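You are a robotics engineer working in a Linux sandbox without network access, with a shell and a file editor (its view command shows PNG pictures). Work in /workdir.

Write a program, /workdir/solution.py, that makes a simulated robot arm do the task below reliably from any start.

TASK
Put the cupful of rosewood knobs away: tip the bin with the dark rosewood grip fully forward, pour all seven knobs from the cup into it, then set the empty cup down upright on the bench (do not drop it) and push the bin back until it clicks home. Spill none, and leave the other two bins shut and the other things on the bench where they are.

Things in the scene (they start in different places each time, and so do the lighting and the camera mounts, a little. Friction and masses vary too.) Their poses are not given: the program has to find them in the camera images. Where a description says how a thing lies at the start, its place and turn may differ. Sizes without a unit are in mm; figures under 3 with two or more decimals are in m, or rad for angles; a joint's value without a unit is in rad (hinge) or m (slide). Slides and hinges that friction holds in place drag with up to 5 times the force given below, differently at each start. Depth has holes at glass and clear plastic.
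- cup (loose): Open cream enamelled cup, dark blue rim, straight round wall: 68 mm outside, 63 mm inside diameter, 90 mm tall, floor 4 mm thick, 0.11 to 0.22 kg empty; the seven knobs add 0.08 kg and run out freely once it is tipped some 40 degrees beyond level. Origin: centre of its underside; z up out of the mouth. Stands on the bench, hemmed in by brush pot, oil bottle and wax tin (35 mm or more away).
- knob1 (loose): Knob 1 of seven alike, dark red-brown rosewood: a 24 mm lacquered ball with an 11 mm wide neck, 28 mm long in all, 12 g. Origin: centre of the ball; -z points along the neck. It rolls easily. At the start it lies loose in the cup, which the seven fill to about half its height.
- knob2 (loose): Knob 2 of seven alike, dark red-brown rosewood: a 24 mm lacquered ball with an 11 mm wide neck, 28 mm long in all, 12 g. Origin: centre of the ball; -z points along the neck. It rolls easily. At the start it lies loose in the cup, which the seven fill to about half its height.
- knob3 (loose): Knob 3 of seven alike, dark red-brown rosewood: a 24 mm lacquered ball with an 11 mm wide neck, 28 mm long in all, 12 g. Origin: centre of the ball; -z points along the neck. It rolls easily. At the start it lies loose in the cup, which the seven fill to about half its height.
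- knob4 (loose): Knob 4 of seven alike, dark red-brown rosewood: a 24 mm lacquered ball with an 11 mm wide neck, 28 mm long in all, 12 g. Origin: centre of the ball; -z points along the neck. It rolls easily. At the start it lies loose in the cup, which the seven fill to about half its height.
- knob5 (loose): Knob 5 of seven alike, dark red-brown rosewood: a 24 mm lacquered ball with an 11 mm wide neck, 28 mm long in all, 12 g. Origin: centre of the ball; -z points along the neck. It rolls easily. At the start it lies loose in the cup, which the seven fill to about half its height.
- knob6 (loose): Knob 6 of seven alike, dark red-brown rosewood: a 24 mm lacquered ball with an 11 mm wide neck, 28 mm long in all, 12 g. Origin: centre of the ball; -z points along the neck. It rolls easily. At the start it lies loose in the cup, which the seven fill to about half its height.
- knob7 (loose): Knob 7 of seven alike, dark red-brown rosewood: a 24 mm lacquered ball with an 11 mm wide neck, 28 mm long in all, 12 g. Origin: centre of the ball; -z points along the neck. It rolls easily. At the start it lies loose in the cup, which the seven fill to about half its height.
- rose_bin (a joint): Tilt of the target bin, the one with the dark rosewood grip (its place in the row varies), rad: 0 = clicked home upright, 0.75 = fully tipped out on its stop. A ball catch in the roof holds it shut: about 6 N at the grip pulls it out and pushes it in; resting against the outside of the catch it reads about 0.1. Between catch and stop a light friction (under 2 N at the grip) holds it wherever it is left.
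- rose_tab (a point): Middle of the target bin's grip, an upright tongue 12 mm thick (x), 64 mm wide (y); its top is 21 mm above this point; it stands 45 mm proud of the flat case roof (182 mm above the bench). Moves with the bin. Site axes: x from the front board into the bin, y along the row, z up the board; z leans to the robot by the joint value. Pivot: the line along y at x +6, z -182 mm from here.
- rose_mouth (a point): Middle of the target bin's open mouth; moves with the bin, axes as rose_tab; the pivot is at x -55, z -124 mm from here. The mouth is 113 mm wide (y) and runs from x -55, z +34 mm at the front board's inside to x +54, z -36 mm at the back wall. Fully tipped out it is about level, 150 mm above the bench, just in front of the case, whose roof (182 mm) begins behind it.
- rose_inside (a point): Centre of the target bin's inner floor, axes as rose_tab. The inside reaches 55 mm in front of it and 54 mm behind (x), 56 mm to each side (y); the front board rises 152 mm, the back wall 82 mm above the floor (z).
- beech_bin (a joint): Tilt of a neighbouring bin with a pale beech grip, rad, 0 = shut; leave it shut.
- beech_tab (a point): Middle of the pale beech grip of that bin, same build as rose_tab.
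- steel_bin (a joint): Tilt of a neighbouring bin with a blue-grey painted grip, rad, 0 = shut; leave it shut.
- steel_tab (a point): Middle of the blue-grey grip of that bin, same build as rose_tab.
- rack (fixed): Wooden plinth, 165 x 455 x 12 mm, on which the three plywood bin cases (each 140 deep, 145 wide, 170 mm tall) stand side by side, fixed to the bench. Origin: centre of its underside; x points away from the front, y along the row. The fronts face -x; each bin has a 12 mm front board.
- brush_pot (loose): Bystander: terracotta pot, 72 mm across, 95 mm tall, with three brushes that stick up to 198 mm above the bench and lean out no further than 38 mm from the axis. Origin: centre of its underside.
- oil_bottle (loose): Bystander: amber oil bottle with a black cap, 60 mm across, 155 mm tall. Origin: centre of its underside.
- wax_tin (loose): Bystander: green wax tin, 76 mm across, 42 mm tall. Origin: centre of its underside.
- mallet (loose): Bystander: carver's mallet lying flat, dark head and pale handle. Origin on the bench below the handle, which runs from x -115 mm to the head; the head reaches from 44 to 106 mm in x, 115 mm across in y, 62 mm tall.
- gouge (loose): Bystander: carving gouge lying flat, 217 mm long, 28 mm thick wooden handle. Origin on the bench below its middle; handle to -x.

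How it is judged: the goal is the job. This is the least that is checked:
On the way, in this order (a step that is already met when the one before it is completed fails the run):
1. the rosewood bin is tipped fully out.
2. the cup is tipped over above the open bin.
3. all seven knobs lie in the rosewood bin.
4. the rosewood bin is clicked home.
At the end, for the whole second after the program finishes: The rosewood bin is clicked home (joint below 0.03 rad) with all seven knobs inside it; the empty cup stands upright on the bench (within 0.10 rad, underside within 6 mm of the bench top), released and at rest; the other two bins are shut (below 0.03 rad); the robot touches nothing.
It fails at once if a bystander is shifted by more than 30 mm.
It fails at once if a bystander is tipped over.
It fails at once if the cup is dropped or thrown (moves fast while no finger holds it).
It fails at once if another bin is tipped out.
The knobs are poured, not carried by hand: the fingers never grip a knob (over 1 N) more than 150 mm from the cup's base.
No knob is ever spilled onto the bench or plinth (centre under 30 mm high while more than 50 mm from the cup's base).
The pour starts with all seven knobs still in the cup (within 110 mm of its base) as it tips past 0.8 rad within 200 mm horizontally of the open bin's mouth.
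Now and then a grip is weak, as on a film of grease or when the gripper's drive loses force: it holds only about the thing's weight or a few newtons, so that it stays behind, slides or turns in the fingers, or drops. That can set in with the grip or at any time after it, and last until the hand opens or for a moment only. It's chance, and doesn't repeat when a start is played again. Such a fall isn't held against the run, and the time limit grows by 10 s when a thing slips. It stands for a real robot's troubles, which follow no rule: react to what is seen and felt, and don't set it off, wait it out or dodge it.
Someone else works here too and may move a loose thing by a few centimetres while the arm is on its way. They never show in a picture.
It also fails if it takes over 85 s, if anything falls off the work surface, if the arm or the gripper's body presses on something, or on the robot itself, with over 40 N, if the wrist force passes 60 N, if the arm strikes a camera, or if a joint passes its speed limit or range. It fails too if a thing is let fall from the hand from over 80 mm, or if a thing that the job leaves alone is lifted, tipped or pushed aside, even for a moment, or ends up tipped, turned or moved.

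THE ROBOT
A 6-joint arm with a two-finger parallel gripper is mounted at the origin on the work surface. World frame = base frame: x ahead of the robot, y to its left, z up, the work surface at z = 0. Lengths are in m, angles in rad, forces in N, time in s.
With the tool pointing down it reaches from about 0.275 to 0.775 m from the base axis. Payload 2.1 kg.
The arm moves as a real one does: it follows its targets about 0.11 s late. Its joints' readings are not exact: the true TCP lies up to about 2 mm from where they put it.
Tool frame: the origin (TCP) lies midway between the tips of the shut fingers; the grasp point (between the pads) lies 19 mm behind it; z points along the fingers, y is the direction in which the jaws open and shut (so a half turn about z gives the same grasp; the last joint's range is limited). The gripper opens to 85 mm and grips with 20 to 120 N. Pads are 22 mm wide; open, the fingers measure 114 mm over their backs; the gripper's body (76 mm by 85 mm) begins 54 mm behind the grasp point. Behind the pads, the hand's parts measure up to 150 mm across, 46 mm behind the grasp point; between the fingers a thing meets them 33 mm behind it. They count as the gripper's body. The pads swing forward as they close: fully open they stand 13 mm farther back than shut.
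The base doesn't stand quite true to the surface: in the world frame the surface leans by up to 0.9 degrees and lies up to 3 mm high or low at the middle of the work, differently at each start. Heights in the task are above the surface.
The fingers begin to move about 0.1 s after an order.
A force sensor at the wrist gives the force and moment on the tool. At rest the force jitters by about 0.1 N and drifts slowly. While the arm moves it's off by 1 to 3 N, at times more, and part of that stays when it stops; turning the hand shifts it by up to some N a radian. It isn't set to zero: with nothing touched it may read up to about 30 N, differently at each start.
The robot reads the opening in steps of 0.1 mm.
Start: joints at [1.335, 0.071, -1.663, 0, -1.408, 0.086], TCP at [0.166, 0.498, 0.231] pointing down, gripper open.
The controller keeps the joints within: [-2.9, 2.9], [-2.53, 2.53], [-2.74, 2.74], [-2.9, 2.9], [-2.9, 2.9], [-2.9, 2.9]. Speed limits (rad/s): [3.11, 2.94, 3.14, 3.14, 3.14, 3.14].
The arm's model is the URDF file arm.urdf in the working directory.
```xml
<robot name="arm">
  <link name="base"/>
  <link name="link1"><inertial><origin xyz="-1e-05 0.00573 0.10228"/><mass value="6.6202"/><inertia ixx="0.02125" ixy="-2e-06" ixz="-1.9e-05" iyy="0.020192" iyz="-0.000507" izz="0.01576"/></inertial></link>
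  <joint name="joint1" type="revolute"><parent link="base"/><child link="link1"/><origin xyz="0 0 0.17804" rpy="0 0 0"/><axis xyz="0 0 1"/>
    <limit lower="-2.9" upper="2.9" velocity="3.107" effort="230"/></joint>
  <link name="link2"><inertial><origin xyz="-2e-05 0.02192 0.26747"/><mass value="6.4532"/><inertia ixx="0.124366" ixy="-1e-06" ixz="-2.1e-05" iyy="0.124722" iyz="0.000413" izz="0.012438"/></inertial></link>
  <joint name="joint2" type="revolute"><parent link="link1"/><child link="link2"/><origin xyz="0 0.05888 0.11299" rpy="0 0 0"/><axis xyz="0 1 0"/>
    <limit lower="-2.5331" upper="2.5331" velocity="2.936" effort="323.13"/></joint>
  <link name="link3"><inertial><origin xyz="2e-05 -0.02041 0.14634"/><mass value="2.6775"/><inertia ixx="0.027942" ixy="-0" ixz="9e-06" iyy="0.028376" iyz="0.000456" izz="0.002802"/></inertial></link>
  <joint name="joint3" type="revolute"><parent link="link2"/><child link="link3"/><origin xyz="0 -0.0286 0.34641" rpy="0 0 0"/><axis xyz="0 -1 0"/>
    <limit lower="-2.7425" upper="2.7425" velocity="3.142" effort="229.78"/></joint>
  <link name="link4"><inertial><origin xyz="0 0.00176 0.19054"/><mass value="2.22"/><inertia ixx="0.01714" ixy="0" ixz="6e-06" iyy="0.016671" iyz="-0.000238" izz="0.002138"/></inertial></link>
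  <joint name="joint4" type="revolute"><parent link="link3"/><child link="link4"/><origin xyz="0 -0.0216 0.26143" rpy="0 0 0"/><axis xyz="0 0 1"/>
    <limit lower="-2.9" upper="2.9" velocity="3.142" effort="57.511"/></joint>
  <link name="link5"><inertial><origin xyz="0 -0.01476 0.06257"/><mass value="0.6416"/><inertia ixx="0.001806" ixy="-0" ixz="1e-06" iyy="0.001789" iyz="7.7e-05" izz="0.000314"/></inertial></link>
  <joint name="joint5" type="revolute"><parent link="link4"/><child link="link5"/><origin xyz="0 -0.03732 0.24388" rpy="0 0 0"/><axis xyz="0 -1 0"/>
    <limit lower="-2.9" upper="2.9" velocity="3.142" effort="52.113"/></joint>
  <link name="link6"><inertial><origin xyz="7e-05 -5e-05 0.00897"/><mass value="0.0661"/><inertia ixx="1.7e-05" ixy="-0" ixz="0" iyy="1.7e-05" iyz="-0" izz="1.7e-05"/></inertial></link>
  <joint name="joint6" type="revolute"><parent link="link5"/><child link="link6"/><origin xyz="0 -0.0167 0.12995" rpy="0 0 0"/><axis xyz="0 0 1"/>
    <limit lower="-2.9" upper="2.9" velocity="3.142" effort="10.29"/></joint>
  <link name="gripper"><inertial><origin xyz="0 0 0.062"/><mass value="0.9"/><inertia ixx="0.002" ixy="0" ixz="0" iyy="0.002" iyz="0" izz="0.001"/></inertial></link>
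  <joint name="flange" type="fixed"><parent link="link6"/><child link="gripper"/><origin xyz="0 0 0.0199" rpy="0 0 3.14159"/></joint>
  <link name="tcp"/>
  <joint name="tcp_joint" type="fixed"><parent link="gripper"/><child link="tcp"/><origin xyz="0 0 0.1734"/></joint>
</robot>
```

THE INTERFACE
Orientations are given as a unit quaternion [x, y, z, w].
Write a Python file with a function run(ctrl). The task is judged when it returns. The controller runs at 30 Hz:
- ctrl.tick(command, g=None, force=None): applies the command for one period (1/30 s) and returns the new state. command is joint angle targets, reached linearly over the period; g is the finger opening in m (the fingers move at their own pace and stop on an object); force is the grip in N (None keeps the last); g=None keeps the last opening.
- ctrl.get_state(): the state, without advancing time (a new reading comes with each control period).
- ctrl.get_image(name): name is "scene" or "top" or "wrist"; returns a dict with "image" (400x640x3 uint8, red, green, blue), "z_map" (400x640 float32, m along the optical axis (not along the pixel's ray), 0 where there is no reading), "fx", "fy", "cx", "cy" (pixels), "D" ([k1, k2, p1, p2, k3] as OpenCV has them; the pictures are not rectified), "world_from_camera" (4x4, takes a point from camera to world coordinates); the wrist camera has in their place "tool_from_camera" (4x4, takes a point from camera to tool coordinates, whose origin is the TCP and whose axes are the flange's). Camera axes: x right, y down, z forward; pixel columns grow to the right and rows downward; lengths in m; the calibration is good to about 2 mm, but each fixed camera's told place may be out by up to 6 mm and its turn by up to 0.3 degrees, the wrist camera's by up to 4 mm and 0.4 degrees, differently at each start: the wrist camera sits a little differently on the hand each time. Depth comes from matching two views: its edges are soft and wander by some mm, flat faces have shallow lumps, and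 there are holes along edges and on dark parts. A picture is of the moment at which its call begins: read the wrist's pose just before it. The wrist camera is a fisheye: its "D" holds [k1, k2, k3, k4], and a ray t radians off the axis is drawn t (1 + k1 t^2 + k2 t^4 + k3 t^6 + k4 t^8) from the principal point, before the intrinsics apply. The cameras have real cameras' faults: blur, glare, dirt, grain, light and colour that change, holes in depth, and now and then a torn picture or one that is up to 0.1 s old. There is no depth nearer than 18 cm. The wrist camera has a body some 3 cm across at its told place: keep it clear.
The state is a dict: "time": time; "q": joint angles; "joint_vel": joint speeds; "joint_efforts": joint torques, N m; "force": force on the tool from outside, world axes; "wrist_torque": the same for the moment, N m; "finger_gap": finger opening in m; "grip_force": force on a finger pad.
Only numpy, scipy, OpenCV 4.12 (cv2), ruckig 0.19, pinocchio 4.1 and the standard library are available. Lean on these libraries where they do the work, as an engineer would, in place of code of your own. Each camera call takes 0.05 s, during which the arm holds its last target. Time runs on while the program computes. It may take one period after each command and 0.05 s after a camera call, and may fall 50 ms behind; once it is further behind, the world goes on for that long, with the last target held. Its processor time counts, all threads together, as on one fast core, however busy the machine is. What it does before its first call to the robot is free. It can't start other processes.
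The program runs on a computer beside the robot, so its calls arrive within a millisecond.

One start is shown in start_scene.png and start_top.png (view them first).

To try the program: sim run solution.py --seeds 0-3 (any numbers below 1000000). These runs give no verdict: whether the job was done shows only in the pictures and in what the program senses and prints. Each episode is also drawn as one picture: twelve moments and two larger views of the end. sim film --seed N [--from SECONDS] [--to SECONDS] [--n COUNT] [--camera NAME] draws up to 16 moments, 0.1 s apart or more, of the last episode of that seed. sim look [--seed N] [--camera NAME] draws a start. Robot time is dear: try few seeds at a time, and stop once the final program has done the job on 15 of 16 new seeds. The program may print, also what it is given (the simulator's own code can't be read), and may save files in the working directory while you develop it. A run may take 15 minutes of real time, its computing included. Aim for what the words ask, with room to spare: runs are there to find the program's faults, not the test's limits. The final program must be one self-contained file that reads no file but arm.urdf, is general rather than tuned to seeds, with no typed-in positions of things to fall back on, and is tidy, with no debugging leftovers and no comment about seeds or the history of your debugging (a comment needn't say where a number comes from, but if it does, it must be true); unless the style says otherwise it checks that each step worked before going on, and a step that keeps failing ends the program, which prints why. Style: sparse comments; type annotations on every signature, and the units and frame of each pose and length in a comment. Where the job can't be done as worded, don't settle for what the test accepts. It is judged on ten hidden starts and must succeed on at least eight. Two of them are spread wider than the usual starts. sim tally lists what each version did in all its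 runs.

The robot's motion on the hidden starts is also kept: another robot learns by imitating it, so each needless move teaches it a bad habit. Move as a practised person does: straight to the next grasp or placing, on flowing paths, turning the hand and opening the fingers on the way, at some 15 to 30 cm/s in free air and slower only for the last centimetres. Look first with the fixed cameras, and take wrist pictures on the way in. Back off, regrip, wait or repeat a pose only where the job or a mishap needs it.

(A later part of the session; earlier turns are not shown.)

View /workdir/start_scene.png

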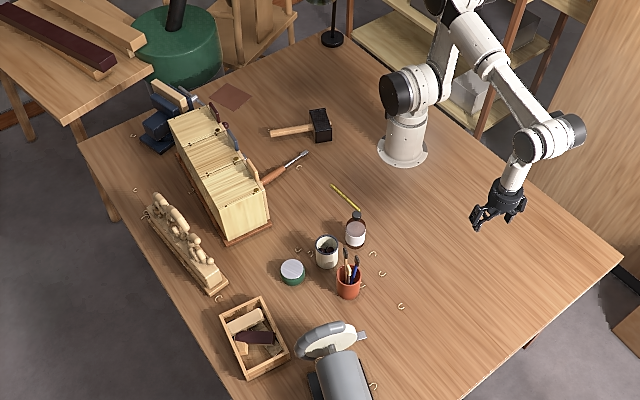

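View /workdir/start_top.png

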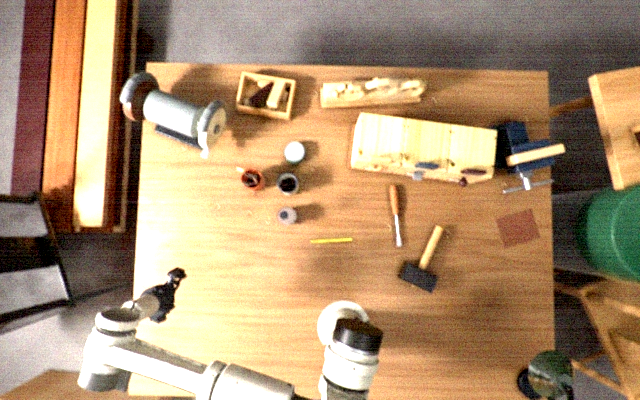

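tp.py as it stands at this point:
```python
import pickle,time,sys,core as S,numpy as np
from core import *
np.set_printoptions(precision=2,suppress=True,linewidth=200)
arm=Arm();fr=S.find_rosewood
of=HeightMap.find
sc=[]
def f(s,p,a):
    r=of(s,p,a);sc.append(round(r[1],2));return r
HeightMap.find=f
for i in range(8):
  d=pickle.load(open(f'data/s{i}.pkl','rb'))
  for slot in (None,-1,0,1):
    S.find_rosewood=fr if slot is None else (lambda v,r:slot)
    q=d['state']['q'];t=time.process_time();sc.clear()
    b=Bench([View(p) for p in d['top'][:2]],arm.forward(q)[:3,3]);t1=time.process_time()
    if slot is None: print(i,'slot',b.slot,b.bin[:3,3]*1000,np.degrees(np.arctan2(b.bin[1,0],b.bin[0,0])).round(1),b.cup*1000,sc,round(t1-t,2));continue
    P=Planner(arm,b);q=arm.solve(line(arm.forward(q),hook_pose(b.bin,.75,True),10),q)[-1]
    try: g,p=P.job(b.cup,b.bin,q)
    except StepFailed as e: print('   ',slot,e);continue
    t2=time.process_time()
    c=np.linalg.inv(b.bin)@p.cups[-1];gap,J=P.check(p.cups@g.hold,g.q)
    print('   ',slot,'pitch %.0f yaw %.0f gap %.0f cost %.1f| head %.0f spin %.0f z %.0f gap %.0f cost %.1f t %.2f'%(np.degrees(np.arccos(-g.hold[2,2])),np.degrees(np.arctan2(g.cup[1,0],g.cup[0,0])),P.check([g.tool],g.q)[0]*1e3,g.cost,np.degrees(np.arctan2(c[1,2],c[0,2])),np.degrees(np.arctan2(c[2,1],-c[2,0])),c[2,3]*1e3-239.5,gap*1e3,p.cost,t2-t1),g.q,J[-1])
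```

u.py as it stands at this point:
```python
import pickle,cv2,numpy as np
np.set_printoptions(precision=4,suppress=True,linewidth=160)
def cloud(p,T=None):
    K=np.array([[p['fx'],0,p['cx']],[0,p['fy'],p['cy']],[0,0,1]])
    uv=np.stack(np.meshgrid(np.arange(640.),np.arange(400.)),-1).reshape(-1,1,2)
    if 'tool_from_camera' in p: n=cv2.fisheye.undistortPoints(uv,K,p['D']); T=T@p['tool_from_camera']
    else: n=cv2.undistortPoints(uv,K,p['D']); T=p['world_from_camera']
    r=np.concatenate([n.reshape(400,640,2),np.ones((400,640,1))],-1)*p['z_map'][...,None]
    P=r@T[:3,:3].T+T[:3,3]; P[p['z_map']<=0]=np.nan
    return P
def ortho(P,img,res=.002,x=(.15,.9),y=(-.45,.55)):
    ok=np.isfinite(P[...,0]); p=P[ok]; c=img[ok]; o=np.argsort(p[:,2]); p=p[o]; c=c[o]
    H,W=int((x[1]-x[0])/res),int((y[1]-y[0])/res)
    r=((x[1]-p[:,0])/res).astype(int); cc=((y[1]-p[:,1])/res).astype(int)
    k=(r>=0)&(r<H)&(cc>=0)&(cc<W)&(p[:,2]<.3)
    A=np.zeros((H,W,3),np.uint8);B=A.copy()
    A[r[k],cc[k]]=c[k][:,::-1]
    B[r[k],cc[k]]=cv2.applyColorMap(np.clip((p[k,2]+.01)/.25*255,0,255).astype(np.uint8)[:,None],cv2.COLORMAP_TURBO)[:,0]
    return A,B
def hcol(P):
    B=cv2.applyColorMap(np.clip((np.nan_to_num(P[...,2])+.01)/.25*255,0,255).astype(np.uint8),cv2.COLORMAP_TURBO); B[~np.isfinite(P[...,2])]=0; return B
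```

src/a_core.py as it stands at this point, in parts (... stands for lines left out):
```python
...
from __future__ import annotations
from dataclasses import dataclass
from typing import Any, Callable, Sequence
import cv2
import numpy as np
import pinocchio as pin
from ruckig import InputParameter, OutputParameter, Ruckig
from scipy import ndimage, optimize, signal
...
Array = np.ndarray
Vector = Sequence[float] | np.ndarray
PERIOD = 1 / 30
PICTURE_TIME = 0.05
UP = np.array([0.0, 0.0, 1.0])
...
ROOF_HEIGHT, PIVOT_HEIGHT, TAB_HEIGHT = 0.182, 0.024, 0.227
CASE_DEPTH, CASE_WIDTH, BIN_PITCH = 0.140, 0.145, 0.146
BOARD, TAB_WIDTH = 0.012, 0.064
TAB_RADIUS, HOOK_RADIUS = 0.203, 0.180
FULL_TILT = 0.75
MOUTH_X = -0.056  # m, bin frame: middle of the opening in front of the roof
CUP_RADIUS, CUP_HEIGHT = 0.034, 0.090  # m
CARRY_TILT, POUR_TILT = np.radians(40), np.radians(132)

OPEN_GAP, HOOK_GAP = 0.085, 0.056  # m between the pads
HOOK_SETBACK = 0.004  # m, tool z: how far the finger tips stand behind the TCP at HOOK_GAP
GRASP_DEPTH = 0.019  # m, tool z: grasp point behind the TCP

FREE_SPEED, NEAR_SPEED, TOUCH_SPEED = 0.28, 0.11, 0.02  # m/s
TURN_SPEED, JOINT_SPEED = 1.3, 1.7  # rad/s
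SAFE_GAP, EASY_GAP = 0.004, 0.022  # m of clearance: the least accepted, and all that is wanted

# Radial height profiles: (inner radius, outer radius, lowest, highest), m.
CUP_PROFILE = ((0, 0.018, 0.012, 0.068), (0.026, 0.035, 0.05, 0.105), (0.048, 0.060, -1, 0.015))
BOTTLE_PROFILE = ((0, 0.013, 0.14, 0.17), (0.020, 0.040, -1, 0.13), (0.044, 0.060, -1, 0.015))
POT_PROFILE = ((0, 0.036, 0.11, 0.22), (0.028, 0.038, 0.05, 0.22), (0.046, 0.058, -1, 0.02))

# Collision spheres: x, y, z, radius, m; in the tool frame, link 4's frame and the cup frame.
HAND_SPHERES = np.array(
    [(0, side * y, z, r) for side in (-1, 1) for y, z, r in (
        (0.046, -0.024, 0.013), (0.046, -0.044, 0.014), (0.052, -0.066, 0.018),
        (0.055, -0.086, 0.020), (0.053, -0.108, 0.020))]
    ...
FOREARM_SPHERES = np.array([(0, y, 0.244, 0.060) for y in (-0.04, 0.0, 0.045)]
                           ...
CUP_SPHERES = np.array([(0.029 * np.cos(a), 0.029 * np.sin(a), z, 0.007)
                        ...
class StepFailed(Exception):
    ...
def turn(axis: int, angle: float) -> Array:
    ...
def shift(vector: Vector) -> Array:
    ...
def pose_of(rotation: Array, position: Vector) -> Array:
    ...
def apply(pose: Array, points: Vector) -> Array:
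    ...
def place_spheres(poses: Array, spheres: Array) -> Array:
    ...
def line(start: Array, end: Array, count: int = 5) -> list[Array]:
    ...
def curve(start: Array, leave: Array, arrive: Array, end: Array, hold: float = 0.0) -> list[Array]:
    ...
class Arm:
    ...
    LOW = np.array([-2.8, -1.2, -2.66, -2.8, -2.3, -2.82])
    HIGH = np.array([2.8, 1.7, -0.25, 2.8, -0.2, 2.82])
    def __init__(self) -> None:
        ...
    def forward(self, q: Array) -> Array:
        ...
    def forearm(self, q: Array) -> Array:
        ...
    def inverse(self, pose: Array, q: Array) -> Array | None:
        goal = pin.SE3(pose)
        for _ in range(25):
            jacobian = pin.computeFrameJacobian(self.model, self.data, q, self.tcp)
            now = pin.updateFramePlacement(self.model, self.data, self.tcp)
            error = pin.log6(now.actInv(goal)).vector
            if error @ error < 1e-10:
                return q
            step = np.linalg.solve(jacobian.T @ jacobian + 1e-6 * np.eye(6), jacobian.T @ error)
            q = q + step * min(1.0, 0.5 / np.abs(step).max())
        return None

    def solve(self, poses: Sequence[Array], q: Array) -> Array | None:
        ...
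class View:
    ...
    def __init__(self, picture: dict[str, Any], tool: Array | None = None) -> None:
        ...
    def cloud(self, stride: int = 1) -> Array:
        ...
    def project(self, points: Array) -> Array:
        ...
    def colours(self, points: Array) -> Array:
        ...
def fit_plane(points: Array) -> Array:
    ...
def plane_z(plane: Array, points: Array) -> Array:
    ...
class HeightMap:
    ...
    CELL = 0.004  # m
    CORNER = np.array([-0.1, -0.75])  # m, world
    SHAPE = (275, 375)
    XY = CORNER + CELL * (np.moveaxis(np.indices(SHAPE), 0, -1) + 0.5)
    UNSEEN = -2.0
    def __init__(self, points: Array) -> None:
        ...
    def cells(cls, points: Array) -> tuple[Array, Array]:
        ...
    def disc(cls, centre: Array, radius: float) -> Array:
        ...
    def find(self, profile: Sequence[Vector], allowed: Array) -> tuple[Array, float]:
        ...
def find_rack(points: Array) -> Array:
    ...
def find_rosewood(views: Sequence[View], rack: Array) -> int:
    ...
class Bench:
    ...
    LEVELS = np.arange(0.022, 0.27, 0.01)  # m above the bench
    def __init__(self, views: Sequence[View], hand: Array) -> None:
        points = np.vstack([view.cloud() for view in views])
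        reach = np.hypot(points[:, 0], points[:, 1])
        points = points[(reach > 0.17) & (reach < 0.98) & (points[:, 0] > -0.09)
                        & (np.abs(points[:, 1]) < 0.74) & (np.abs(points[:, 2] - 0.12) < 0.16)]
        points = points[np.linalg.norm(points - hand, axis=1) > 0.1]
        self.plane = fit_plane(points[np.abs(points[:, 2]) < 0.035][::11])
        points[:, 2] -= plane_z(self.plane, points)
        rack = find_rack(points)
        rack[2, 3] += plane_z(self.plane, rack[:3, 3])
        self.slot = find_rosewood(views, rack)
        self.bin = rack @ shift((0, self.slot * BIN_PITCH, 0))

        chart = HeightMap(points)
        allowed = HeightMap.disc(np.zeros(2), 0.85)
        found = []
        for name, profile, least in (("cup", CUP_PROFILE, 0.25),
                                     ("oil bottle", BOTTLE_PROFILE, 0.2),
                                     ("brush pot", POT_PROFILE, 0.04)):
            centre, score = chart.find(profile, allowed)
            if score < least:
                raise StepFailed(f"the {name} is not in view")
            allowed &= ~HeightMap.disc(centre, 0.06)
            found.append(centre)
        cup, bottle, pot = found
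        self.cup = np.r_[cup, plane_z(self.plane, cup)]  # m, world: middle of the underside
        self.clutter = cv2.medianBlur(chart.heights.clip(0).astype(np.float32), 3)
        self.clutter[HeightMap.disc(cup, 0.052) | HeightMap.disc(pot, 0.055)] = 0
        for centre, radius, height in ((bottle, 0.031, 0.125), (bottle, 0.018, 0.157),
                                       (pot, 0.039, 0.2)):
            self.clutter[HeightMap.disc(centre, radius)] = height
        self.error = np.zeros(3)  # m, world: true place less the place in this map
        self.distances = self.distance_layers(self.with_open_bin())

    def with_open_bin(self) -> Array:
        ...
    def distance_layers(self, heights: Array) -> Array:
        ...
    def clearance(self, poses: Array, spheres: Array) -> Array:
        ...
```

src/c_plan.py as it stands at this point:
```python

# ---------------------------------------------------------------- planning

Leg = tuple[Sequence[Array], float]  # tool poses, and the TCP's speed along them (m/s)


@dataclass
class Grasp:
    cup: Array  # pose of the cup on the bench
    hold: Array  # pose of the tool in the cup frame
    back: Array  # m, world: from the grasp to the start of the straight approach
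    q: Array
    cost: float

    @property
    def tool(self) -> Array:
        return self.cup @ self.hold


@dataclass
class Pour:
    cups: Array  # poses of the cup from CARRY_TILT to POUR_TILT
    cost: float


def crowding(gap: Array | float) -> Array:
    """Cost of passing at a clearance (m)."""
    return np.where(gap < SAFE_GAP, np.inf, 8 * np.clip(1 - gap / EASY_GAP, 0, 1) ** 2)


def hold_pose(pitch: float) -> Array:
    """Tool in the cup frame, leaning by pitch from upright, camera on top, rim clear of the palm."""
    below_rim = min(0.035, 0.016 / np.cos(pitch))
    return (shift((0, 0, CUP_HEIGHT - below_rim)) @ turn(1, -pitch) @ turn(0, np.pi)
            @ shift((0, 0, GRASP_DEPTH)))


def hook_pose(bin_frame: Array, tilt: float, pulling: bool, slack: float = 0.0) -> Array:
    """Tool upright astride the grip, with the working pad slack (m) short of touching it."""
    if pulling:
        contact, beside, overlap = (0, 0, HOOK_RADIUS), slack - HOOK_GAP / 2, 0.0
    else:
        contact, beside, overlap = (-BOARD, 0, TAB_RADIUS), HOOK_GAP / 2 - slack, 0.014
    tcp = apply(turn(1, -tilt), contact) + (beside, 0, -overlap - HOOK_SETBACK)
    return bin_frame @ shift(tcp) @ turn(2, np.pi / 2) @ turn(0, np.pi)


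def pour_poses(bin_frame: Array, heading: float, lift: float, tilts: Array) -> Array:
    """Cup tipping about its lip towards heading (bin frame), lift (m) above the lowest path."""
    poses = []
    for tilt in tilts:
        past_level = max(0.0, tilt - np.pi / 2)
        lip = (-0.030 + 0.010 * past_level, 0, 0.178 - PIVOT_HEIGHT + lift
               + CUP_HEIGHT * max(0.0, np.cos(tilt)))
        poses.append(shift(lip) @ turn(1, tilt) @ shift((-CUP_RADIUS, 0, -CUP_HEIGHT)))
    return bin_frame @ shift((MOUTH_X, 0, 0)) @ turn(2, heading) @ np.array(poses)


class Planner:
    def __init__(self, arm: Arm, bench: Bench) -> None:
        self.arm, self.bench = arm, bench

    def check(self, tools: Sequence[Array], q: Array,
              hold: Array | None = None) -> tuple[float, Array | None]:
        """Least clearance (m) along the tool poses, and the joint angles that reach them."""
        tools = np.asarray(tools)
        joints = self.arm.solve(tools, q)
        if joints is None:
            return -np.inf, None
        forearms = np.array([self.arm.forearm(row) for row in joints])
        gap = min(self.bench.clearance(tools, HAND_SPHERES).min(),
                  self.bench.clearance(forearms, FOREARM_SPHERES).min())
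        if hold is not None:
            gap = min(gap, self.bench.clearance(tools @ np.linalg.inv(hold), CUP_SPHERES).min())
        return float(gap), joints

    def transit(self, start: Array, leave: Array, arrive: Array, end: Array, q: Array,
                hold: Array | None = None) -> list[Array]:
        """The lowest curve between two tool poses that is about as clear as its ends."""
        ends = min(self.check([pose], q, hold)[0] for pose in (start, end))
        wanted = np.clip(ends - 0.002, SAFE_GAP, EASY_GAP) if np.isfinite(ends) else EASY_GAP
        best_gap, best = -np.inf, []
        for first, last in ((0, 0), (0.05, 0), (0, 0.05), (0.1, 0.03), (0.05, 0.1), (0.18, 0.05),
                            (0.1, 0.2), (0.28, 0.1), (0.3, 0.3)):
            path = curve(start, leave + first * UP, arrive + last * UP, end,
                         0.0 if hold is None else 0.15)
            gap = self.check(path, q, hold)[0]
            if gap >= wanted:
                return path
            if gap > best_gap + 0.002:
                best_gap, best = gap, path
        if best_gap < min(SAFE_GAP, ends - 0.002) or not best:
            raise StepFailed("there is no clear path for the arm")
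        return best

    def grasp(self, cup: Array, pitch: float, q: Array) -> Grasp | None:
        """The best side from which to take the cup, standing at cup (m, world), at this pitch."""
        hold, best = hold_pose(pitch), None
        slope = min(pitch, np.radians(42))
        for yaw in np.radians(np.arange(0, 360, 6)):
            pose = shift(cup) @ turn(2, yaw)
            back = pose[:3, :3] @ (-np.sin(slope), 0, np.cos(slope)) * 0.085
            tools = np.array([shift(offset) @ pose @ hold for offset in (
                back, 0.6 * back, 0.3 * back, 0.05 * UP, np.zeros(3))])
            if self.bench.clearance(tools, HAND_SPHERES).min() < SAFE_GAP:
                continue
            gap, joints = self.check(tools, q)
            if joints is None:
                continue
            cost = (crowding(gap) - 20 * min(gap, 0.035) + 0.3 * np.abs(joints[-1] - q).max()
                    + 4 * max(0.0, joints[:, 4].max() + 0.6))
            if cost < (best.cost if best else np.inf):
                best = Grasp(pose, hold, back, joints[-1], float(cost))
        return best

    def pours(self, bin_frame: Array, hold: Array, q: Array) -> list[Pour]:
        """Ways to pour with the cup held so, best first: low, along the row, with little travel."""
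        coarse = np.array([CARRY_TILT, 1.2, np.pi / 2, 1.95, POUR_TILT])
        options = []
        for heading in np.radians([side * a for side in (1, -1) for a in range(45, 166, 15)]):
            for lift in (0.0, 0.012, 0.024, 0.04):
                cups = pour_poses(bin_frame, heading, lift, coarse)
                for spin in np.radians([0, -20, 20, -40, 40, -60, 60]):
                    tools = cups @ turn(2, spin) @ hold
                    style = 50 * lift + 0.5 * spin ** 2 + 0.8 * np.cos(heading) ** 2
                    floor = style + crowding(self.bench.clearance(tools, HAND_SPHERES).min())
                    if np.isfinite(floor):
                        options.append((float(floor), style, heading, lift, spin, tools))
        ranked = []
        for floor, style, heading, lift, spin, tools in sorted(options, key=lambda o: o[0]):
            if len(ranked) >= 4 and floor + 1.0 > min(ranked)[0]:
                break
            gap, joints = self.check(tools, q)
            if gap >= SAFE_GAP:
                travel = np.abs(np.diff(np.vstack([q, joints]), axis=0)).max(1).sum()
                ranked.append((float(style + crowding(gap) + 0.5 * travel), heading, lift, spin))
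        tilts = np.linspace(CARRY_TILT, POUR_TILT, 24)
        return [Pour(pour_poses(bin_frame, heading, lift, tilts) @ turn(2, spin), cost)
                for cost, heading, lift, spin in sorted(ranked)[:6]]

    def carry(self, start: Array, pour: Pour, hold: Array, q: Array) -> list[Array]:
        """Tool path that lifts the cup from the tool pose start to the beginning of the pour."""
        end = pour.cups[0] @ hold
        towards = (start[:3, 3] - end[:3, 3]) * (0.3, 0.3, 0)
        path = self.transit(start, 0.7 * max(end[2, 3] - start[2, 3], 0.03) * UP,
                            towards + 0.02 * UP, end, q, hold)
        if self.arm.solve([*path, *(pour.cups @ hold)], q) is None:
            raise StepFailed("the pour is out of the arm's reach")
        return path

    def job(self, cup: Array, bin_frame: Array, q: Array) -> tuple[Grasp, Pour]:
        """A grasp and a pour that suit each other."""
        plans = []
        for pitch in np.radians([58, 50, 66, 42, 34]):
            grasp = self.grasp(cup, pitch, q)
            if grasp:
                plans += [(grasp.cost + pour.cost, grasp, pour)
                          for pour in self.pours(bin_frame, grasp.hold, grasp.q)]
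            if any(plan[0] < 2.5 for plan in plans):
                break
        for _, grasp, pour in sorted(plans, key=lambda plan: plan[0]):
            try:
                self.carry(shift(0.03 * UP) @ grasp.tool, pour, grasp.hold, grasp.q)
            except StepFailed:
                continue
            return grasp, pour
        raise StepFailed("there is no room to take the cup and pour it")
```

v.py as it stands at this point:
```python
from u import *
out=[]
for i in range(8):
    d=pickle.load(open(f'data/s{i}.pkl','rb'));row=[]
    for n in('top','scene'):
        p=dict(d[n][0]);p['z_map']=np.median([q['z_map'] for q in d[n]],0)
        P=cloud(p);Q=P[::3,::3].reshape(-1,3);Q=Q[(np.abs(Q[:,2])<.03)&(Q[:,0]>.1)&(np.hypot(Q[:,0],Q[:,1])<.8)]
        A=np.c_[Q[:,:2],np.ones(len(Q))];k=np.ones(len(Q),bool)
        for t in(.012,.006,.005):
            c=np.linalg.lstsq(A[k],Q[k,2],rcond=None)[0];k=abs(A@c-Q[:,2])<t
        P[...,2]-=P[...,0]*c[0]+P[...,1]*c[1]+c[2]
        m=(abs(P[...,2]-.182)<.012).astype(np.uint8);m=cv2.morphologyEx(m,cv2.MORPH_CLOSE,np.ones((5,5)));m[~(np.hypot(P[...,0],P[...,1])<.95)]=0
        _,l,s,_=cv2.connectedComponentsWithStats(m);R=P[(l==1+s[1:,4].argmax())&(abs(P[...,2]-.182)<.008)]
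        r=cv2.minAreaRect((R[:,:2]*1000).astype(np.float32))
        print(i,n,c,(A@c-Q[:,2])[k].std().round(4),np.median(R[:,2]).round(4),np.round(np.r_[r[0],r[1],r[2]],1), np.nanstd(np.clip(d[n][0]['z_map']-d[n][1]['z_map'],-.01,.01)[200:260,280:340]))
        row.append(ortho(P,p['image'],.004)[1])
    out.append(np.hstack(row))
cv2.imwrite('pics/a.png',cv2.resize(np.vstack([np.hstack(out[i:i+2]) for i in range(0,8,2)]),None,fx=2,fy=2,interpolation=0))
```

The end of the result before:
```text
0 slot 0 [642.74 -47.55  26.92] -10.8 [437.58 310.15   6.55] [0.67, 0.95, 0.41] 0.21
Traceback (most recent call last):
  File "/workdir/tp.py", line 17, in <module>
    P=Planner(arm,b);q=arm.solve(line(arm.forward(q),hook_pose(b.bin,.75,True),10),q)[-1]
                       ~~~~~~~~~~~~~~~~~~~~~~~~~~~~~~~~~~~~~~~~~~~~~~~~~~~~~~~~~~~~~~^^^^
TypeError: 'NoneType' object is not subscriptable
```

```bash
cd /workdir; sed -i 's/^            now = pin.updateFramePlacement/            pin.forwardKinematics(self.model, self.data, q)\n&/' src/a_core.py; cat src/a_core.py src/c_plan.py > core.py; OMP_NUM_THREADS=1 OPENBLAS_NUM_THREADS=1 python3 tp.py
```

```text
0 slot 0 [642.74 -47.55  26.92] -10.8 [437.58 310.15   6.55] [0.67, 0.95, 0.41] 0.21
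    -1 pitch 58 yaw 108 gap 26 cost -0.2| head 105 spin 0 z -0 gap 21 cost 1.3 t 0.05 [ 0.16  0.51 -1.77  1.05 -1.32 -2.26] [ 0.17  0.41 -1.9  -1.3  -1.46 -0.84]
    0 pitch 58 yaw 114 gap 24 cost -0.2| head 105 spin 0 z -0 gap 23 cost 1.1 t 0.06 [ 0.17  0.57 -1.69  0.99 -1.39 -2.28] [ 0.41  0.57 -1.67 -1.14 -1.65 -0.84]
    1 pitch 58 yaw 90 gap 24 cost -0.1| head 135 spin 0 z -0 gap 20 cost 1.8 t 0.07 [ 0.14  0.34 -2.01  1.23 -1.1  -2.22] [ 0.63  0.46 -1.83 -1.34 -1.41 -0.87]
1 slot 1 [465.88   2.55  19.45] 10.3 [ 242.95 -192.02   -1.38] [0.56, 0.95, 0.4] 0.17
    -1 pitch 42 yaw 84 gap 21 cost -0.3| head -105 spin 0 z -0 gap 13 cost 4.0 t 0.20 [-0.97  0.21 -2.04  0.45 -1.5  -2.61] [-0.91  1.01 -1.    1.14 -2.29  0.96]
    0 pitch 50 yaw 96 gap 10 cost 2.3| head 90 spin 0 z 40 gap 15 cost 3.8 t 0.30 [-0.93  0.4  -1.89  0.41 -1.64 -2.75] [ 0.32  0.08 -2.32 -1.37 -1.56 -0.73]
    1 pitch 42 yaw 84 gap 21 cost -0.1| head 90 spin 40 z 40 gap 17 cost 3.8 t 0.19 [-0.97  0.21 -2.04  0.45 -1.5  -2.61] [ 0.54  0.62 -1.82 -0.97 -2.16 -1.07]
2 slot 1 [599.4  104.84  23.83] -9.5 [527.93 326.54   3.5 ] [0.69, 0.95, 0.42] 0.17
    -1 pitch 58 yaw 156 gap 21 cost 0.0| head 105 spin 0 z -0 gap 22 cost 1.3 t 0.06 [ 0.32  1.21 -0.67  0.69 -2.02 -2.35] [ 0.21  0.25 -2.11 -1.29 -1.45 -0.79]
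    0 pitch 58 yaw 156 gap 21 cost 0.0| head 105 spin 0 z -0 gap 22 cost 1.3 t 0.06 [ 0.32  1.21 -0.67  0.69 -2.02 -2.35] [ 0.48  0.42 -1.89 -1.11 -1.65 -0.77]
    1 pitch 58 yaw 156 gap 21 cost -0.0| head 105 spin 0 z -0 gap 21 cost 1.3 t 0.07 [ 0.32  1.21 -0.67  0.69 -2.02 -2.35] [ 0.67  0.65 -1.55 -0.99 -1.83 -0.78]
3 slot -1 [ 512.3  -320.5    27.08] 1.7 [470.14 176.83   2.77] [0.54, 0.99, 0.44] 0.17
    -1 pitch 50 yaw 168 gap 22 cost -0.2| head 105 spin 0 z -0 gap 16 cost 2.1 t 0.11 [ 0.24  0.88 -1.16  0.36 -1.9  -2.72] [-0.2   0.09 -2.4  -1.89 -1.16 -0.62]
    0 pitch 58 yaw 162 gap 14 cost 1.1| head 105 spin 0 z -0 gap 17 cost 1.3 t 0.06 [ 0.19  0.98 -1.09  0.46 -1.99 -2.66] [ 0.21 -0.02 -2.39 -1.43 -1.32 -0.8 ]
    1 pitch 58 yaw 162 gap 14 cost 1.1| head 90 spin 0 z -0 gap 24 cost 1.2 t 0.06 [ 0.19  0.98 -1.09  0.46 -1.99 -2.66] [ 0.54  0.29 -2.03 -1.01 -1.72 -0.7 ]
4 slot 0 [497.63 -85.39  22.89] -9.7 [474.9  270.69  -1.84] [0.69, 0.93, 0.41] 0.16
    -1 pitch 58 yaw 66 gap 20 cost 0.1| head 105 spin 0 z -0 gap 21 cost 1.6 t 0.06 [ 0.08  0.21 -2.2   1.5  -0.84 -2.23] [ 0.13  0.03 -2.35 -1.35 -1.4  -0.77]
    0 pitch 58 yaw 66 gap 20 cost 0.1| head 105 spin 0 z -0 gap 22 cost 1.4 t 0.07 [ 0.08  0.21 -2.2   1.5  -0.84 -2.23] [ 0.47  0.2  -2.16 -1.11 -1.62 -0.72]
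    1 pitch 58 yaw 156 gap 18 cost 0.4| head 90 spin 0 z -0 gap 24 cost 1.2 t 0.05 [ 0.28  1.01 -1.04  0.62 -1.92 -2.49] [ 0.62  0.57 -1.66 -0.81 -1.96 -0.64]
5 slot -1 [ 575.3  -152.18   18.72] -5.1 [486.25 339.04  -0.7 ] [0.68, 0.95, 0.42] 0.16
    -1 pitch 58 yaw 168 gap 24 cost -0.1| head 105 spin 0 z -0 gap 24 cost 1.3 t 0.05 [ 0.41  1.21 -0.7   0.6  -2.07 -2.46] [ 0.26  0.28 -2.08 -1.31 -1.43 -0.79]
    0 pitch 58 yaw 168 gap 24 cost -0.1| head 120 spin 0 z -0 gap 23 cost 1.4 t 0.06 [ 0.41  1.21 -0.7   0.6  -2.07 -2.46] [ 0.54  0.27 -2.09 -1.3  -1.44 -0.78]
    1 pitch 58 yaw 168 gap 24 cost -0.0| head 120 spin 0 z -0 gap 21 cost 1.4 t 0.06 [ 0.41  1.21 -0.7   0.6  -2.07 -2.46] [ 0.76  0.5  -1.78 -1.15 -1.62 -0.8 ]
6 slot -1 [ 504.24 -286.34   22.61] -2.4 [531.77 295.94  -2.39] [0.64, 0.93, 0.42] 0.17
    -1 pitch 58 yaw 132 gap 18 cost 0.2| head 105 spin 0 z -0 gap 22 cost 1.5 t 0.06 [ 0.19  0.96 -1.1   0.82 -1.71 -2.27] [-0.08  0.01 -2.38 -1.59 -1.17 -0.79]
    0 pitch 58 yaw 132 gap 18 cost 0.3| head 105 spin 0 z -0 gap 22 cost 1.2 t 0.07 [ 0.19  0.96 -1.1   0.82 -1.71 -2.27] [ 0.32  0.08 -2.3  -1.31 -1.44 -0.76]
    1 pitch 58 yaw 132 gap 18 cost 0.3| head 90 spin 0 z -0 gap 23 cost 1.2 t 0.05 [ 0.19  0.96 -1.1   0.82 -1.71 -2.27] [ 0.57  0.41 -1.88 -0.94 -1.81 -0.68]
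7 slot 0 [ 553.82 -129.8    23.31] -6.3 [471.75 219.66   2.32] [0.68, 0.98, 0.41] 0.16
    -1 pitch 50 yaw 90 gap 19 cost 0.1| head 90 spin -20 z -0 gap 19 cost 1.6 t 0.10 [ 0.01  0.32 -1.94  1.   -1.14 -2.13] [-0.    0.26 -2.24 -1.64 -1.39 -0.38]
    0 pitch 58 yaw 168 gap 13 cost 1.3| head 105 spin 0 z -0 gap 22 cost 1.2 t 0.22 [ 0.28  1.04 -0.99  0.46 -2.03 -2.65] [ 0.32  0.25 -2.11 -1.26 -1.49 -0.78]
    1 pitch 58 yaw 168 gap 13 cost 1.4| head 105 spin 0 z -0 gap 21 cost 1.2 t 0.23 [ 0.28  1.04 -0.99  0.46 -2.03 -2.65] [ 0.58  0.43 -1.87 -1.08 -1.69 -0.76]
```

```bash
cd /workdir; python3 - <<'E'
s=open('src/a_core.py').read()
s=s.replace("CUP_PROFILE = ((0, 0.018, 0.012, 0.068), (0.026, 0.035, 0.05, 0.105), (0.048, 0.060, -1, 0.015))",
"CUP_PROFILE = ((0, 0.018, 0.012, 0.056), (0.026, 0.035, 0.05, 0.105), (0.046, 0.060, -1, 0.015))")
s=s.replace('''(("cup", CUP_PROFILE, 0.25),
                                     ("oil bottle", BOTTLE_PROFILE, 0.2),''','''(("oil bottle", BOTTLE_PROFILE, 0.3),
                                     ("cup", CUP_PROFILE, 0.2),''')
s=s.replace("allowed &= ~HeightMap.disc(centre, 0.06)","allowed &= HeightMap.disc(centre, 0.32) & ~HeightMap.disc(centre, 0.06)").replace("cup, bottle, pot = found","bottle, cup, pot = found").replace("POT_PROFILE, 0.04","POT_PROFILE, 0.1")
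s=s.replace("TURN_SPEED, JOINT_SPEED = 1.3, 1.7  # rad/s","JOINT_SPEED = 1.7  # rad/s\nTURN_LENGTH = 0.22  # m of travel that take as long as a turn of 1 rad")
open('src/a_core.py','w').write(s)
s=open('src/c_plan.py').read()
s=s.replace("+ 4 * max(0.0, joints[:, 4].max() + 0.6))","+ 3 * (joints[:, [2, 4]].max(0) + (1.0, 0.6)).clip(0).sum())")
open('src/c_plan.py','w').write(s)
E
cat > src/d_motion.py <<'E'

# ---------------------------------------------------------------- motion

class Robot:
    """Plays smoothed paths, which can be steered and photographed from while they run."""

    STEP, BLEND = 1 / 120, 0.45  # s
    LOOK_EVERY = 0.3  # s
    FORCE_LIMIT = 35.0  # N

    def __init__(self, ctrl: Any, arm: Arm) -> None:
        self.ctrl, self.arm = ctrl, arm
        self.state = ctrl.get_state()
        self.q = np.array(self.state["q"])
        self.steer = np.zeros(3)  # m, world: shift wanted of the path being played

    @property
    def tool(self) -> Array:
        return self.arm.forward(np.asarray(self.state["q"]))

    @property
    def target(self) -> Array:
        return self.arm.forward(self.q)

    def tick(self, gap: float | None = None, force: float | None = None) -> None:
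        self.state = self.ctrl.tick(self.q, gap, force)

    def wait(self, seconds: float) -> None:
        for _ in range(round(seconds / PERIOD)):
            self.tick()

    def look(self, camera: str = "wrist") -> View:
        self.state = self.ctrl.get_state()
        tool = self.tool if camera == "wrist" else None
        return View(self.ctrl.get_image(camera), tool)

    def fingers(self, gap: float, force: float | None = None) -> float:
        """Moves the fingers until they stop, and returns the opening (m)."""
        gaps = []
        while len(gaps) < 7 or (np.ptp(gaps[-3:]) > 0.00025 and len(gaps) < 45):
            self.tick(gap, force)
            gaps.append(self.state["finger_gap"])
        return gaps[-1]

    def schedule(self, legs: Sequence[Leg]) -> Array:
        poses = [self.target] + [pose for path, _ in legs for pose in path]
        speeds = np.array([speed for path, speed in legs for _ in path])
        joints = self.arm.solve(poses, self.q)
        if joints is None:
            raise StepFailed("the path is out of the arm's reach")
        lengths = np.array([max(np.linalg.norm(b[:3, 3] - a[:3, 3]),
                                TURN_LENGTH * np.linalg.norm(pin.log3(a[:3, :3].T @ b[:3, :3])))
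                            for a, b in zip(poses, poses[1:])])
        spans = np.maximum(lengths / speeds, np.abs(np.diff(joints, axis=0)).max(1) / JOINT_SPEED)
        times = np.r_[0, np.cumsum(spans + 1e-6)]
        clock = np.arange(-self.BLEND, times[-1] + self.BLEND + self.STEP, self.STEP)
        window = signal.windows.hann(round(self.BLEND / self.STEP))
        return np.stack([np.convolve(np.interp(clock, times, column), window / window.sum(), "valid")
                         for column in joints.T], 1)

    def move(self, legs: Sequence[Leg], gap: float | None = None,
             feel: Callable[[], bool] | None = None, see: Callable[[View], bool] | None = None,
             in_sight: Callable[[Array], bool] | None = None) -> bool:
        """Follows the legs; False if feel stopped the arm or see had it brake on the way."""
        track = self.schedule(legs)
        self.steer = np.zeros(3)
        steering, wish, drift = Ruckig(3, PERIOD), InputParameter(3), OutputParameter(3)
        wish.max_velocity, wish.max_acceleration, wish.max_jerk = [0.12] * 3, [0.5] * 3, [3.0] * 3
        idle_force = np.array(self.state["force"])
        clock, rate, braking, next_look, lead = 0.0, 1.0, False, 0.0, 0.0
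        while True:
            looking = (see is not None and not braking and clock >= next_look
                       and clock < len(track) * self.STEP
                       and (in_sight is None or in_sight(self.tool)))
            # The target is held during a picture: half of that time is made up on either side.
            clock += rate * PERIOD + lead
            lead = PICTURE_TIME / 2 if looking else 0.0
            clock += lead
            index = min(round(clock / self.STEP), len(track) - 1)
            wish.target_position = list(self.steer)
            steering.update(wish, drift)
            drift.pass_to_input(wish)
            steered = self.arm.inverse(shift(drift.new_position) @ self.arm.forward(track[index]),
                                       track[index])
            if steered is None:
                raise StepFailed("the corrected path is out of the arm's reach")
            self.q = steered
            self.tick(gap)
            if feel and feel():
                return False
            if np.linalg.norm(self.state["force"] - idle_force) > self.FORCE_LIMIT:
                self.q = np.array(self.state["q"])
                self.tick()
                raise StepFailed("the hand ran into something")
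            if looking:
                braking = see(self.look())
            if braking:
                rate -= PERIOD / 0.2
            arrived = index == len(track) - 1 and np.allclose(drift.new_position, self.steer, atol=3e-4)
            if rate <= 0 or arrived:
                return not braking

E
cat > src/rec.py <<'E'

import pickle as _pk
_run=run
class _Rec:
    def __init__(s,c): s.c=c;s.log=[];s.pics=[]
    def get_state(s): return s.c.get_state()
    def tick(s,q,g=None,force=None):
        st=s.c.tick(q,g,force);s.log.append((np.array(q),g,st));return st
    def get_image(s,n):
        st=s.c.get_state();p=s.c.get_image(n);s.pics.append((n,st,p));return p
def run(ctrl):
    r=_Rec(ctrl)
    try: _run(r)
    finally:
        k=abs(hash(float(r.pics[0][2]['world_from_camera'][0][3])))%100000
        print('KEY',k,'T',round(r.log[-1][2]['time'],2) if r.log else 0)
        _pk.dump((r.log,r.pics),open(f'data/k{k}.pkl','wb'))
E
cat > src/explore.py <<'E'
def run(ctrl):
    arm=Arm();R=Robot(ctrl,arm)
    b=Bench([R.look('top'),R.look('top')],R.tool[:3,3]);P=Planner(arm,b)
    no=lambda v:False
    def T(s): print(s,round(R.state['time'],2))
    h=hook_pose(b.bin,0,True,0.02);ab=shift(0.05*UP)@h
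    path=P.transit(R.target,0.1*UP,0.09*UP,ab,R.q)
    R.move([(path,FREE_SPEED),(line(ab,h),NEAR_SPEED)],HOOK_GAP,see=no);T('at tab')
    f0=R.state['force'].copy()
    arc=lambda a,c,p:[hook_pose(b.bin,t,p) for t in np.linspace(a,c,12)]
    print(R.move([(arc(0,.1,True),.05),(arc(.1,.66,True),NEAR_SPEED),(arc(.66,.84,True),TOUCH_SPEED)],feel=lambda:np.linalg.norm(R.state['force']-f0)>20));T('open')
    s=shift(b.bin[:3,0]*.012+.012*UP)@R.target;u=shift(.03*UP)@s
    R.move([(line(R.target,s),NEAR_SPEED),(line(s,u),NEAR_SPEED)])
    g,p=P.job(b.cup,b.bin,R.q)
    pre=shift(g.back)@g.tool
    path=P.transit(R.target,.06*UP,g.back*1.2,pre,R.q)
    R.move([(path,FREE_SPEED),(line(pre,g.tool),.08)],OPEN_GAP,see=no);T('at cup')
    print(R.fingers(0,40),R.state['grip_force'])
    up=shift(.03*UP)@g.tool
    c=P.carry(up,p,g.hold,R.q);po=list(p.cups@g.hold)
    R.move([(line(g.tool,up),NEAR_SPEED),(c,FREE_SPEED),(po[:8],.22),(po[8:],.13)],see=no);T('poured')
    R.wait(.4);R.look()
    R.move([(po[::-1]+c[::-1]+[up],FREE_SPEED),(line(up,g.tool),.06)],see=no);T('down')
    R.fingers(OPEN_GAP)
    h=hook_pose(b.bin,.75,False,0.01);ab=shift(0.04*UP)@h
    path=P.transit(pre,g.back,.08*UP,ab,R.q)
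    R.move([(line(g.tool,pre),.15),(path,FREE_SPEED)],see=no)
    R.fingers(HOOK_GAP)
    R.move([(line(ab,h),NEAR_SPEED)]);T('at tab')
    f0=R.state['force'].copy()
    print(R.move([(arc(.75,.14,False),NEAR_SPEED),(arc(.14,-.07,False),TOUCH_SPEED)],feel=lambda:np.linalg.norm(R.state['force']-f0)>22));T('shut')
    s=shift(-b.bin[:3,0]*.015)@R.target;u=shift(.08*UP)@s
    R.move([(line(R.target,s),NEAR_SPEED),(line(s,u),NEAR_SPEED)],see=no);R.look()
E
cat > go.sh <<'E'
#!/bin/bash
# usage: go.sh program seeds
sim run $1 --seeds $2 | tee last.txt
python3 - <<'P'
import re,os
seed=None
for l in open('last.txt'):
    m=re.match(r'seed (\d+)',l)
    if m: seed=m[1]
    m=re.search(r'KEY (\d+)',l)
    if m and os.path.exists(f'data/k{m[1]}.pkl'): os.rename(f'data/k{m[1]}.pkl',f'data/r{seed}.pkl')
P
E
chmod +x go.sh; cat src/a_core.py src/c_plan.py > core.py; python3 tp.py | grep slot; cat core.py src/d_motion.py src/explore.py src/rec.py > dev.py; ./go.sh dev.py 4; ls . pics
```

```text
0 slot 0 [642.74 -47.55  26.92] -10.8 [437.54 310.1    6.55] [0.95, 0.66, 0.23] 0.59
1 slot 1 [465.88   2.55  19.45] 10.3 [374.24 280.07  -1.2 ] [0.95, 0.51, 0.24] 0.54
2 slot 1 [599.4  104.84  23.83] -9.5 [528.02 326.62   3.5 ] [0.95, 0.68, 0.4] 0.54
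3 slot -1 [ 512.3  -320.5    27.08] 1.7 [470.06 176.77   2.77] [0.99, 0.54, 0.36] 0.54
4 slot 0 [497.63 -85.39  22.89] -9.7 [474.92 270.61  -1.84] [0.93, 0.68, 0.39] 0.54
5 slot -1 [ 575.3  -152.18   18.72] -5.1 [486.27 339.    -0.7 ] [0.95, 0.67, 0.41] 0.54
6 slot -1 [ 504.24 -286.34   22.61] -2.4 [531.77 295.94  -2.39] [0.93, 0.63, 0.37] 0.54
7 slot 0 [ 553.82 -129.8    23.31] -6.3 [471.72 219.54   2.31] [0.98, 0.67, 0.37] 0.53
seed 4: stopped at 8.11 s: the program stopped with an error, or used up its computing time (8.11 s, 0.23 s of it while the program computed)
  peaks (forces smoothed over 0.04 s; joint_speed as a share of its limit): {'wrist_N': 23.29, 'joint_speed': 0.27}
  printed:
    Traceback (most recent call last):
      File "/workdir/dev.py", line 662, in run
        try: _run(r)
             ~~~~^^^
      File "/workdir/dev.py", line 632, in run
        path=P.transit(R.target,.06*UP,g.back*1.2,pre,R.q)
      File "/workdir/dev.py", line 439, in transit
        raise StepFailed("there is no clear path for the arm")
    program.StepFailed: there is no clear path for the arm
    
    During handling of the above exception, another exception occurred:
    
    Traceback (most recent call last):
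      File "/workdir/dev.py", line 666, in run
        _pk.dump((r.log,r.pics),open(f'data/k{k}.pkl','wb'))
        ~~~~~~~~^^^^^^^^^^^^^^^^^^^^^^^^^^^^^^^^^^^^^^^^^^^^
    OSError: [Errno 27] File too large
    at tab 4.36
    False
    open 7.21
    KEY 15360 T 8.11
seed 4 drawn, picture: /workdir/pics/film_9_4.png
1 run
.:
arm.urdf
cap.py
core.py
data
dev.py
go.sh
last.txt
pics
src
start_scene.png
start_top.png
tp.py
u.py
v.py

pics:
a.png
b.png
film_9_4.png
scene.png
top.png
wrist.png
```

View /workdir/pics/film_9_4.png

```bash
cd /workdir; ls -la data/r4.pkl; python3 - <<'E'
s=open('src/d_motion.py').read()
s=s.replace("                braking = see(self.look())\n","                braking, next_look = see(self.look()), clock + self.LOOK_EVERY\n")
open('src/d_motion.py','w').write(s)
s=open('src/rec.py').read()
s=s.replace("_pk.dump((r.log,r.pics),","_pk.dump((r.log,[(n,st,dict(p,image=cv2.imencode('.jpg',p['image'],[1,97])[1],z_map=(p['z_map']*1e4).clip(0,65535).astype(np.uint16))) for n,st,p in r.pics]),")
open('src/rec.py','w').write(s)
E
cat >> u.py <<'E'
def load(i):
    log,pics=pickle.load(open(f'data/r{i}.pkl','rb'))
    return log,[(n,st,dict(p,image=cv2.imdecode(p['image'],1),z_map=p['z_map'].astype(np.float32)/1e4)) for n,st,p in pics]
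E
cat core.py src/d_motion.py src/explore.py > ex.py
cat > mock.py <<'E'
from u import *
import ex
class C:
    def __init__(s,i): s.d=pickle.load(open(f'data/s{i}.pkl','rb'));s.st=dict(s.d['state'])
    def get_state(s): return s.st
    def tick(s,q,g=None,f=None): s.st=dict(s.st,q=np.array(q),time=s.st['time']+1/30);return s.st
    def get_image(s,n): return s.d[n][0]
oc=ex.Planner.check;ot=ex.Planner.transit
def t(s,*a):
    def c(s,*a):
        r=oc(s,*a);print(' ',round(r[0],4),None if r[1] is None else r[1][-1]);return r
    ex.Planner.check=c
    try: return ot(s,*a)
    finally: ex.Planner.check=oc
ex.Planner.transit=t
ex.run(C(4))
E
python3 mock.py
```

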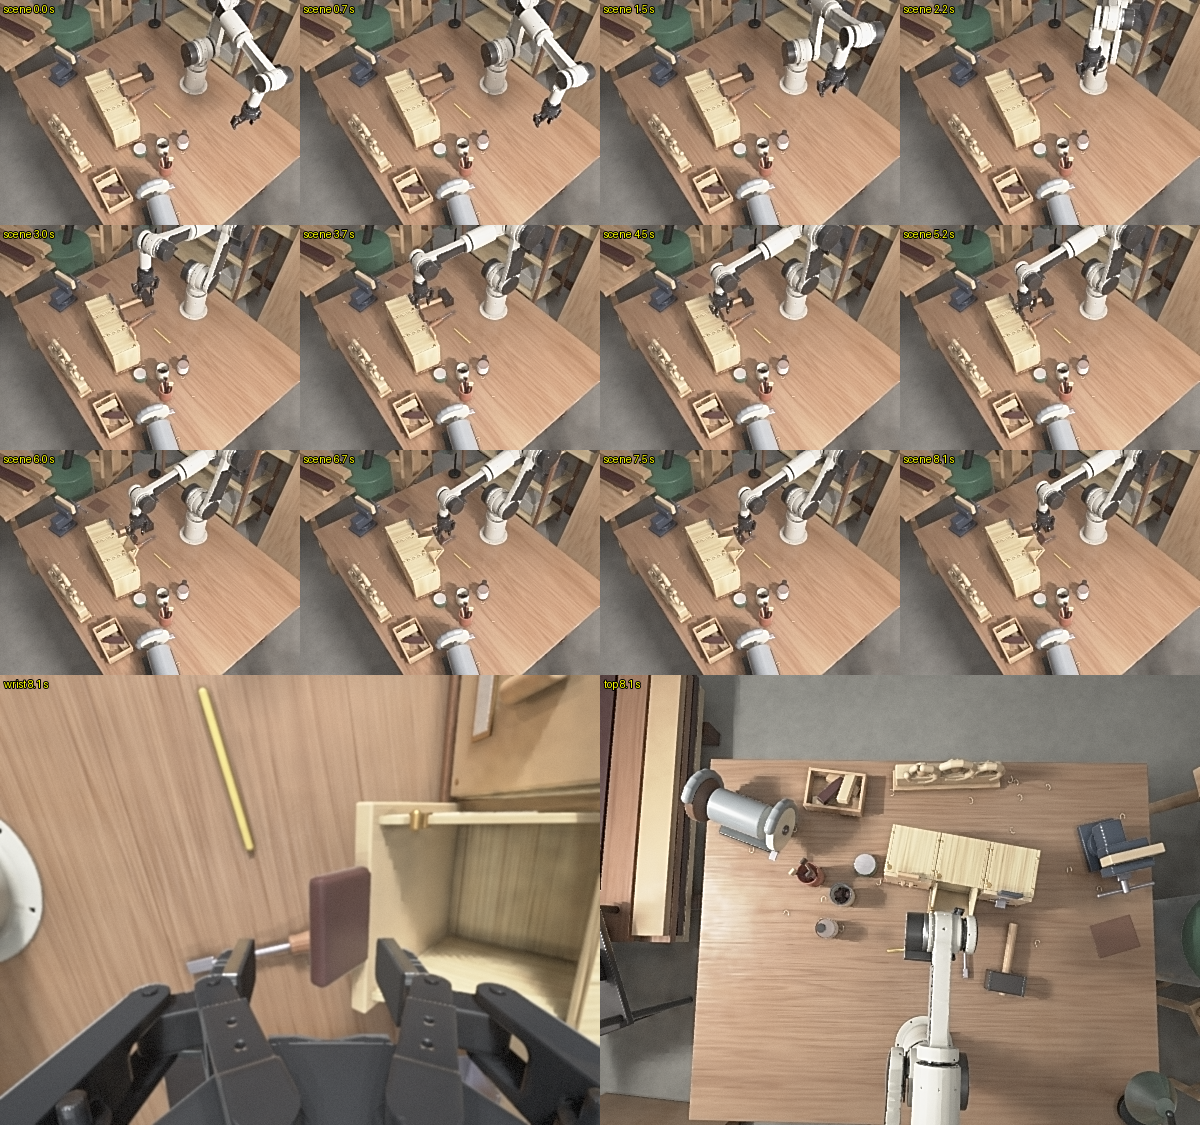

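```text
-rw-r--r-- 1 agent agent 67108864 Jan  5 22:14 data/r4.pkl
  0.1541 [ 1.3355  0.0706 -1.6633  0.0001 -1.4077  0.0865]
  0.0794 [-0.0768 -0.0181 -1.7184 -0.     -1.4414 -1.4758]
  0.0144 [-0.0768 -0.0181 -1.7184 -0.     -1.4414 -1.4758]
  0.0147 [-0.0768 -0.0181 -1.7184 -0.     -1.4414 -1.4758]
  0.0148 [-0.0768 -0.0181 -1.7184 -0.     -1.4414 -1.4758]
  0.0157 [-0.0768 -0.0181 -1.7184 -0.     -1.4414 -1.4758]
  0.0163 [-0.0768 -0.0181 -1.7184 -0.     -1.4414 -1.4758]
  0.0177 [-0.0768 -0.0181 -1.7184 -0.     -1.4414 -1.4758]
  0.0201 [-0.0768 -0.0181 -1.7184 -0.     -1.4414 -1.4758]
  0.0223 [-0.0768 -0.0181 -1.7184 -0.     -1.4414 -1.4758]
at tab 3.53
True
open 7.3
  0.0192 [ 0.0928  0.1194 -2.2079  1.4359 -0.8424 -2.1261]
  -0.007 [-0.4056  0.0632 -1.6833  0.2754 -1.5492 -2.0938]
  -0.011 [-0.4056  0.0632 -1.6833  0.2754 -1.5492 -2.0938]
  -0.007 [-0.4056  0.0632 -1.6833  0.2754 -1.5492 -2.0938]
  -0.007 [-0.4056  0.0632 -1.6833  0.2754 -1.5492 -2.0938]
  -0.007 [-0.4056  0.0632 -1.6833  0.2754 -1.5492 -2.0938]
  -0.007 [-0.4056  0.0632 -1.6833  0.2754 -1.5492 -2.0938]
  -0.007 [-0.4056  0.0632 -1.6833  0.2754 -1.5492 -2.0938]
  -0.007 [-0.4056  0.0632 -1.6833  0.2754 -1.5492 -2.0938]
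  -0.007 [-0.4056  0.0632 -1.6833  0.2754 -1.5492 -2.0938]
  -0.007 [-0.4056  0.0632 -1.6833  0.2754 -1.5492 -2.0938]
  -0.0151 [-0.0386 -0.4253 -2.1999  0.     -1.367  -1.4376]
  0.0259 [-0.0301 -0.0468 -2.2878  1.3026 -0.9507 -2.0418]
  -0.0176 [-0.0301 -0.0468 -2.2878  1.3026 -0.9507 -2.0418]
  -0.019 [-0.0301 -0.0468 -2.2878  1.3026 -0.9507 -2.0418]
  -0.018 [-0.0301 -0.0468 -2.2878  1.3026 -0.9507 -2.0418]
  -0.0208 [-0.0301 -0.0468 -2.2878  1.3026 -0.9507 -2.0418]
  -0.0207 [-0.0301 -0.0468 -2.2878  1.3027 -0.9507 -2.0419]
  -0.0231 [-0.0301 -0.0468 -2.2878  1.3026 -0.9507 -2.0418]
  -0.0249 [-0.0301 -0.0468 -2.2878  1.3026 -0.9507 -2.0418]
  -0.0259 [-0.0301 -0.0468 -2.2878  1.3027 -0.9507 -2.0419]
  -0.0297 [-0.0301 -0.0468 -2.2878  1.3026 -0.9507 -2.0418]
Traceback (most recent call last):
  File "/workdir/mock.py", line 16, in <module>
    ex.run(C(4))
    ~~~~~~^^^^^^
  File "/workdir/ex.py", line 632, in run
    path=P.transit(R.target,.06*UP,g.back*1.2,pre,R.q)
  File "/workdir/mock.py", line 13, in t
    try: return ot(s,*a)
                ~~^^^^^^
  File "/workdir/ex.py", line 439, in transit
    raise StepFailed("there is no clear path for the arm")
ex.StepFailed: there is no clear path for the arm
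```

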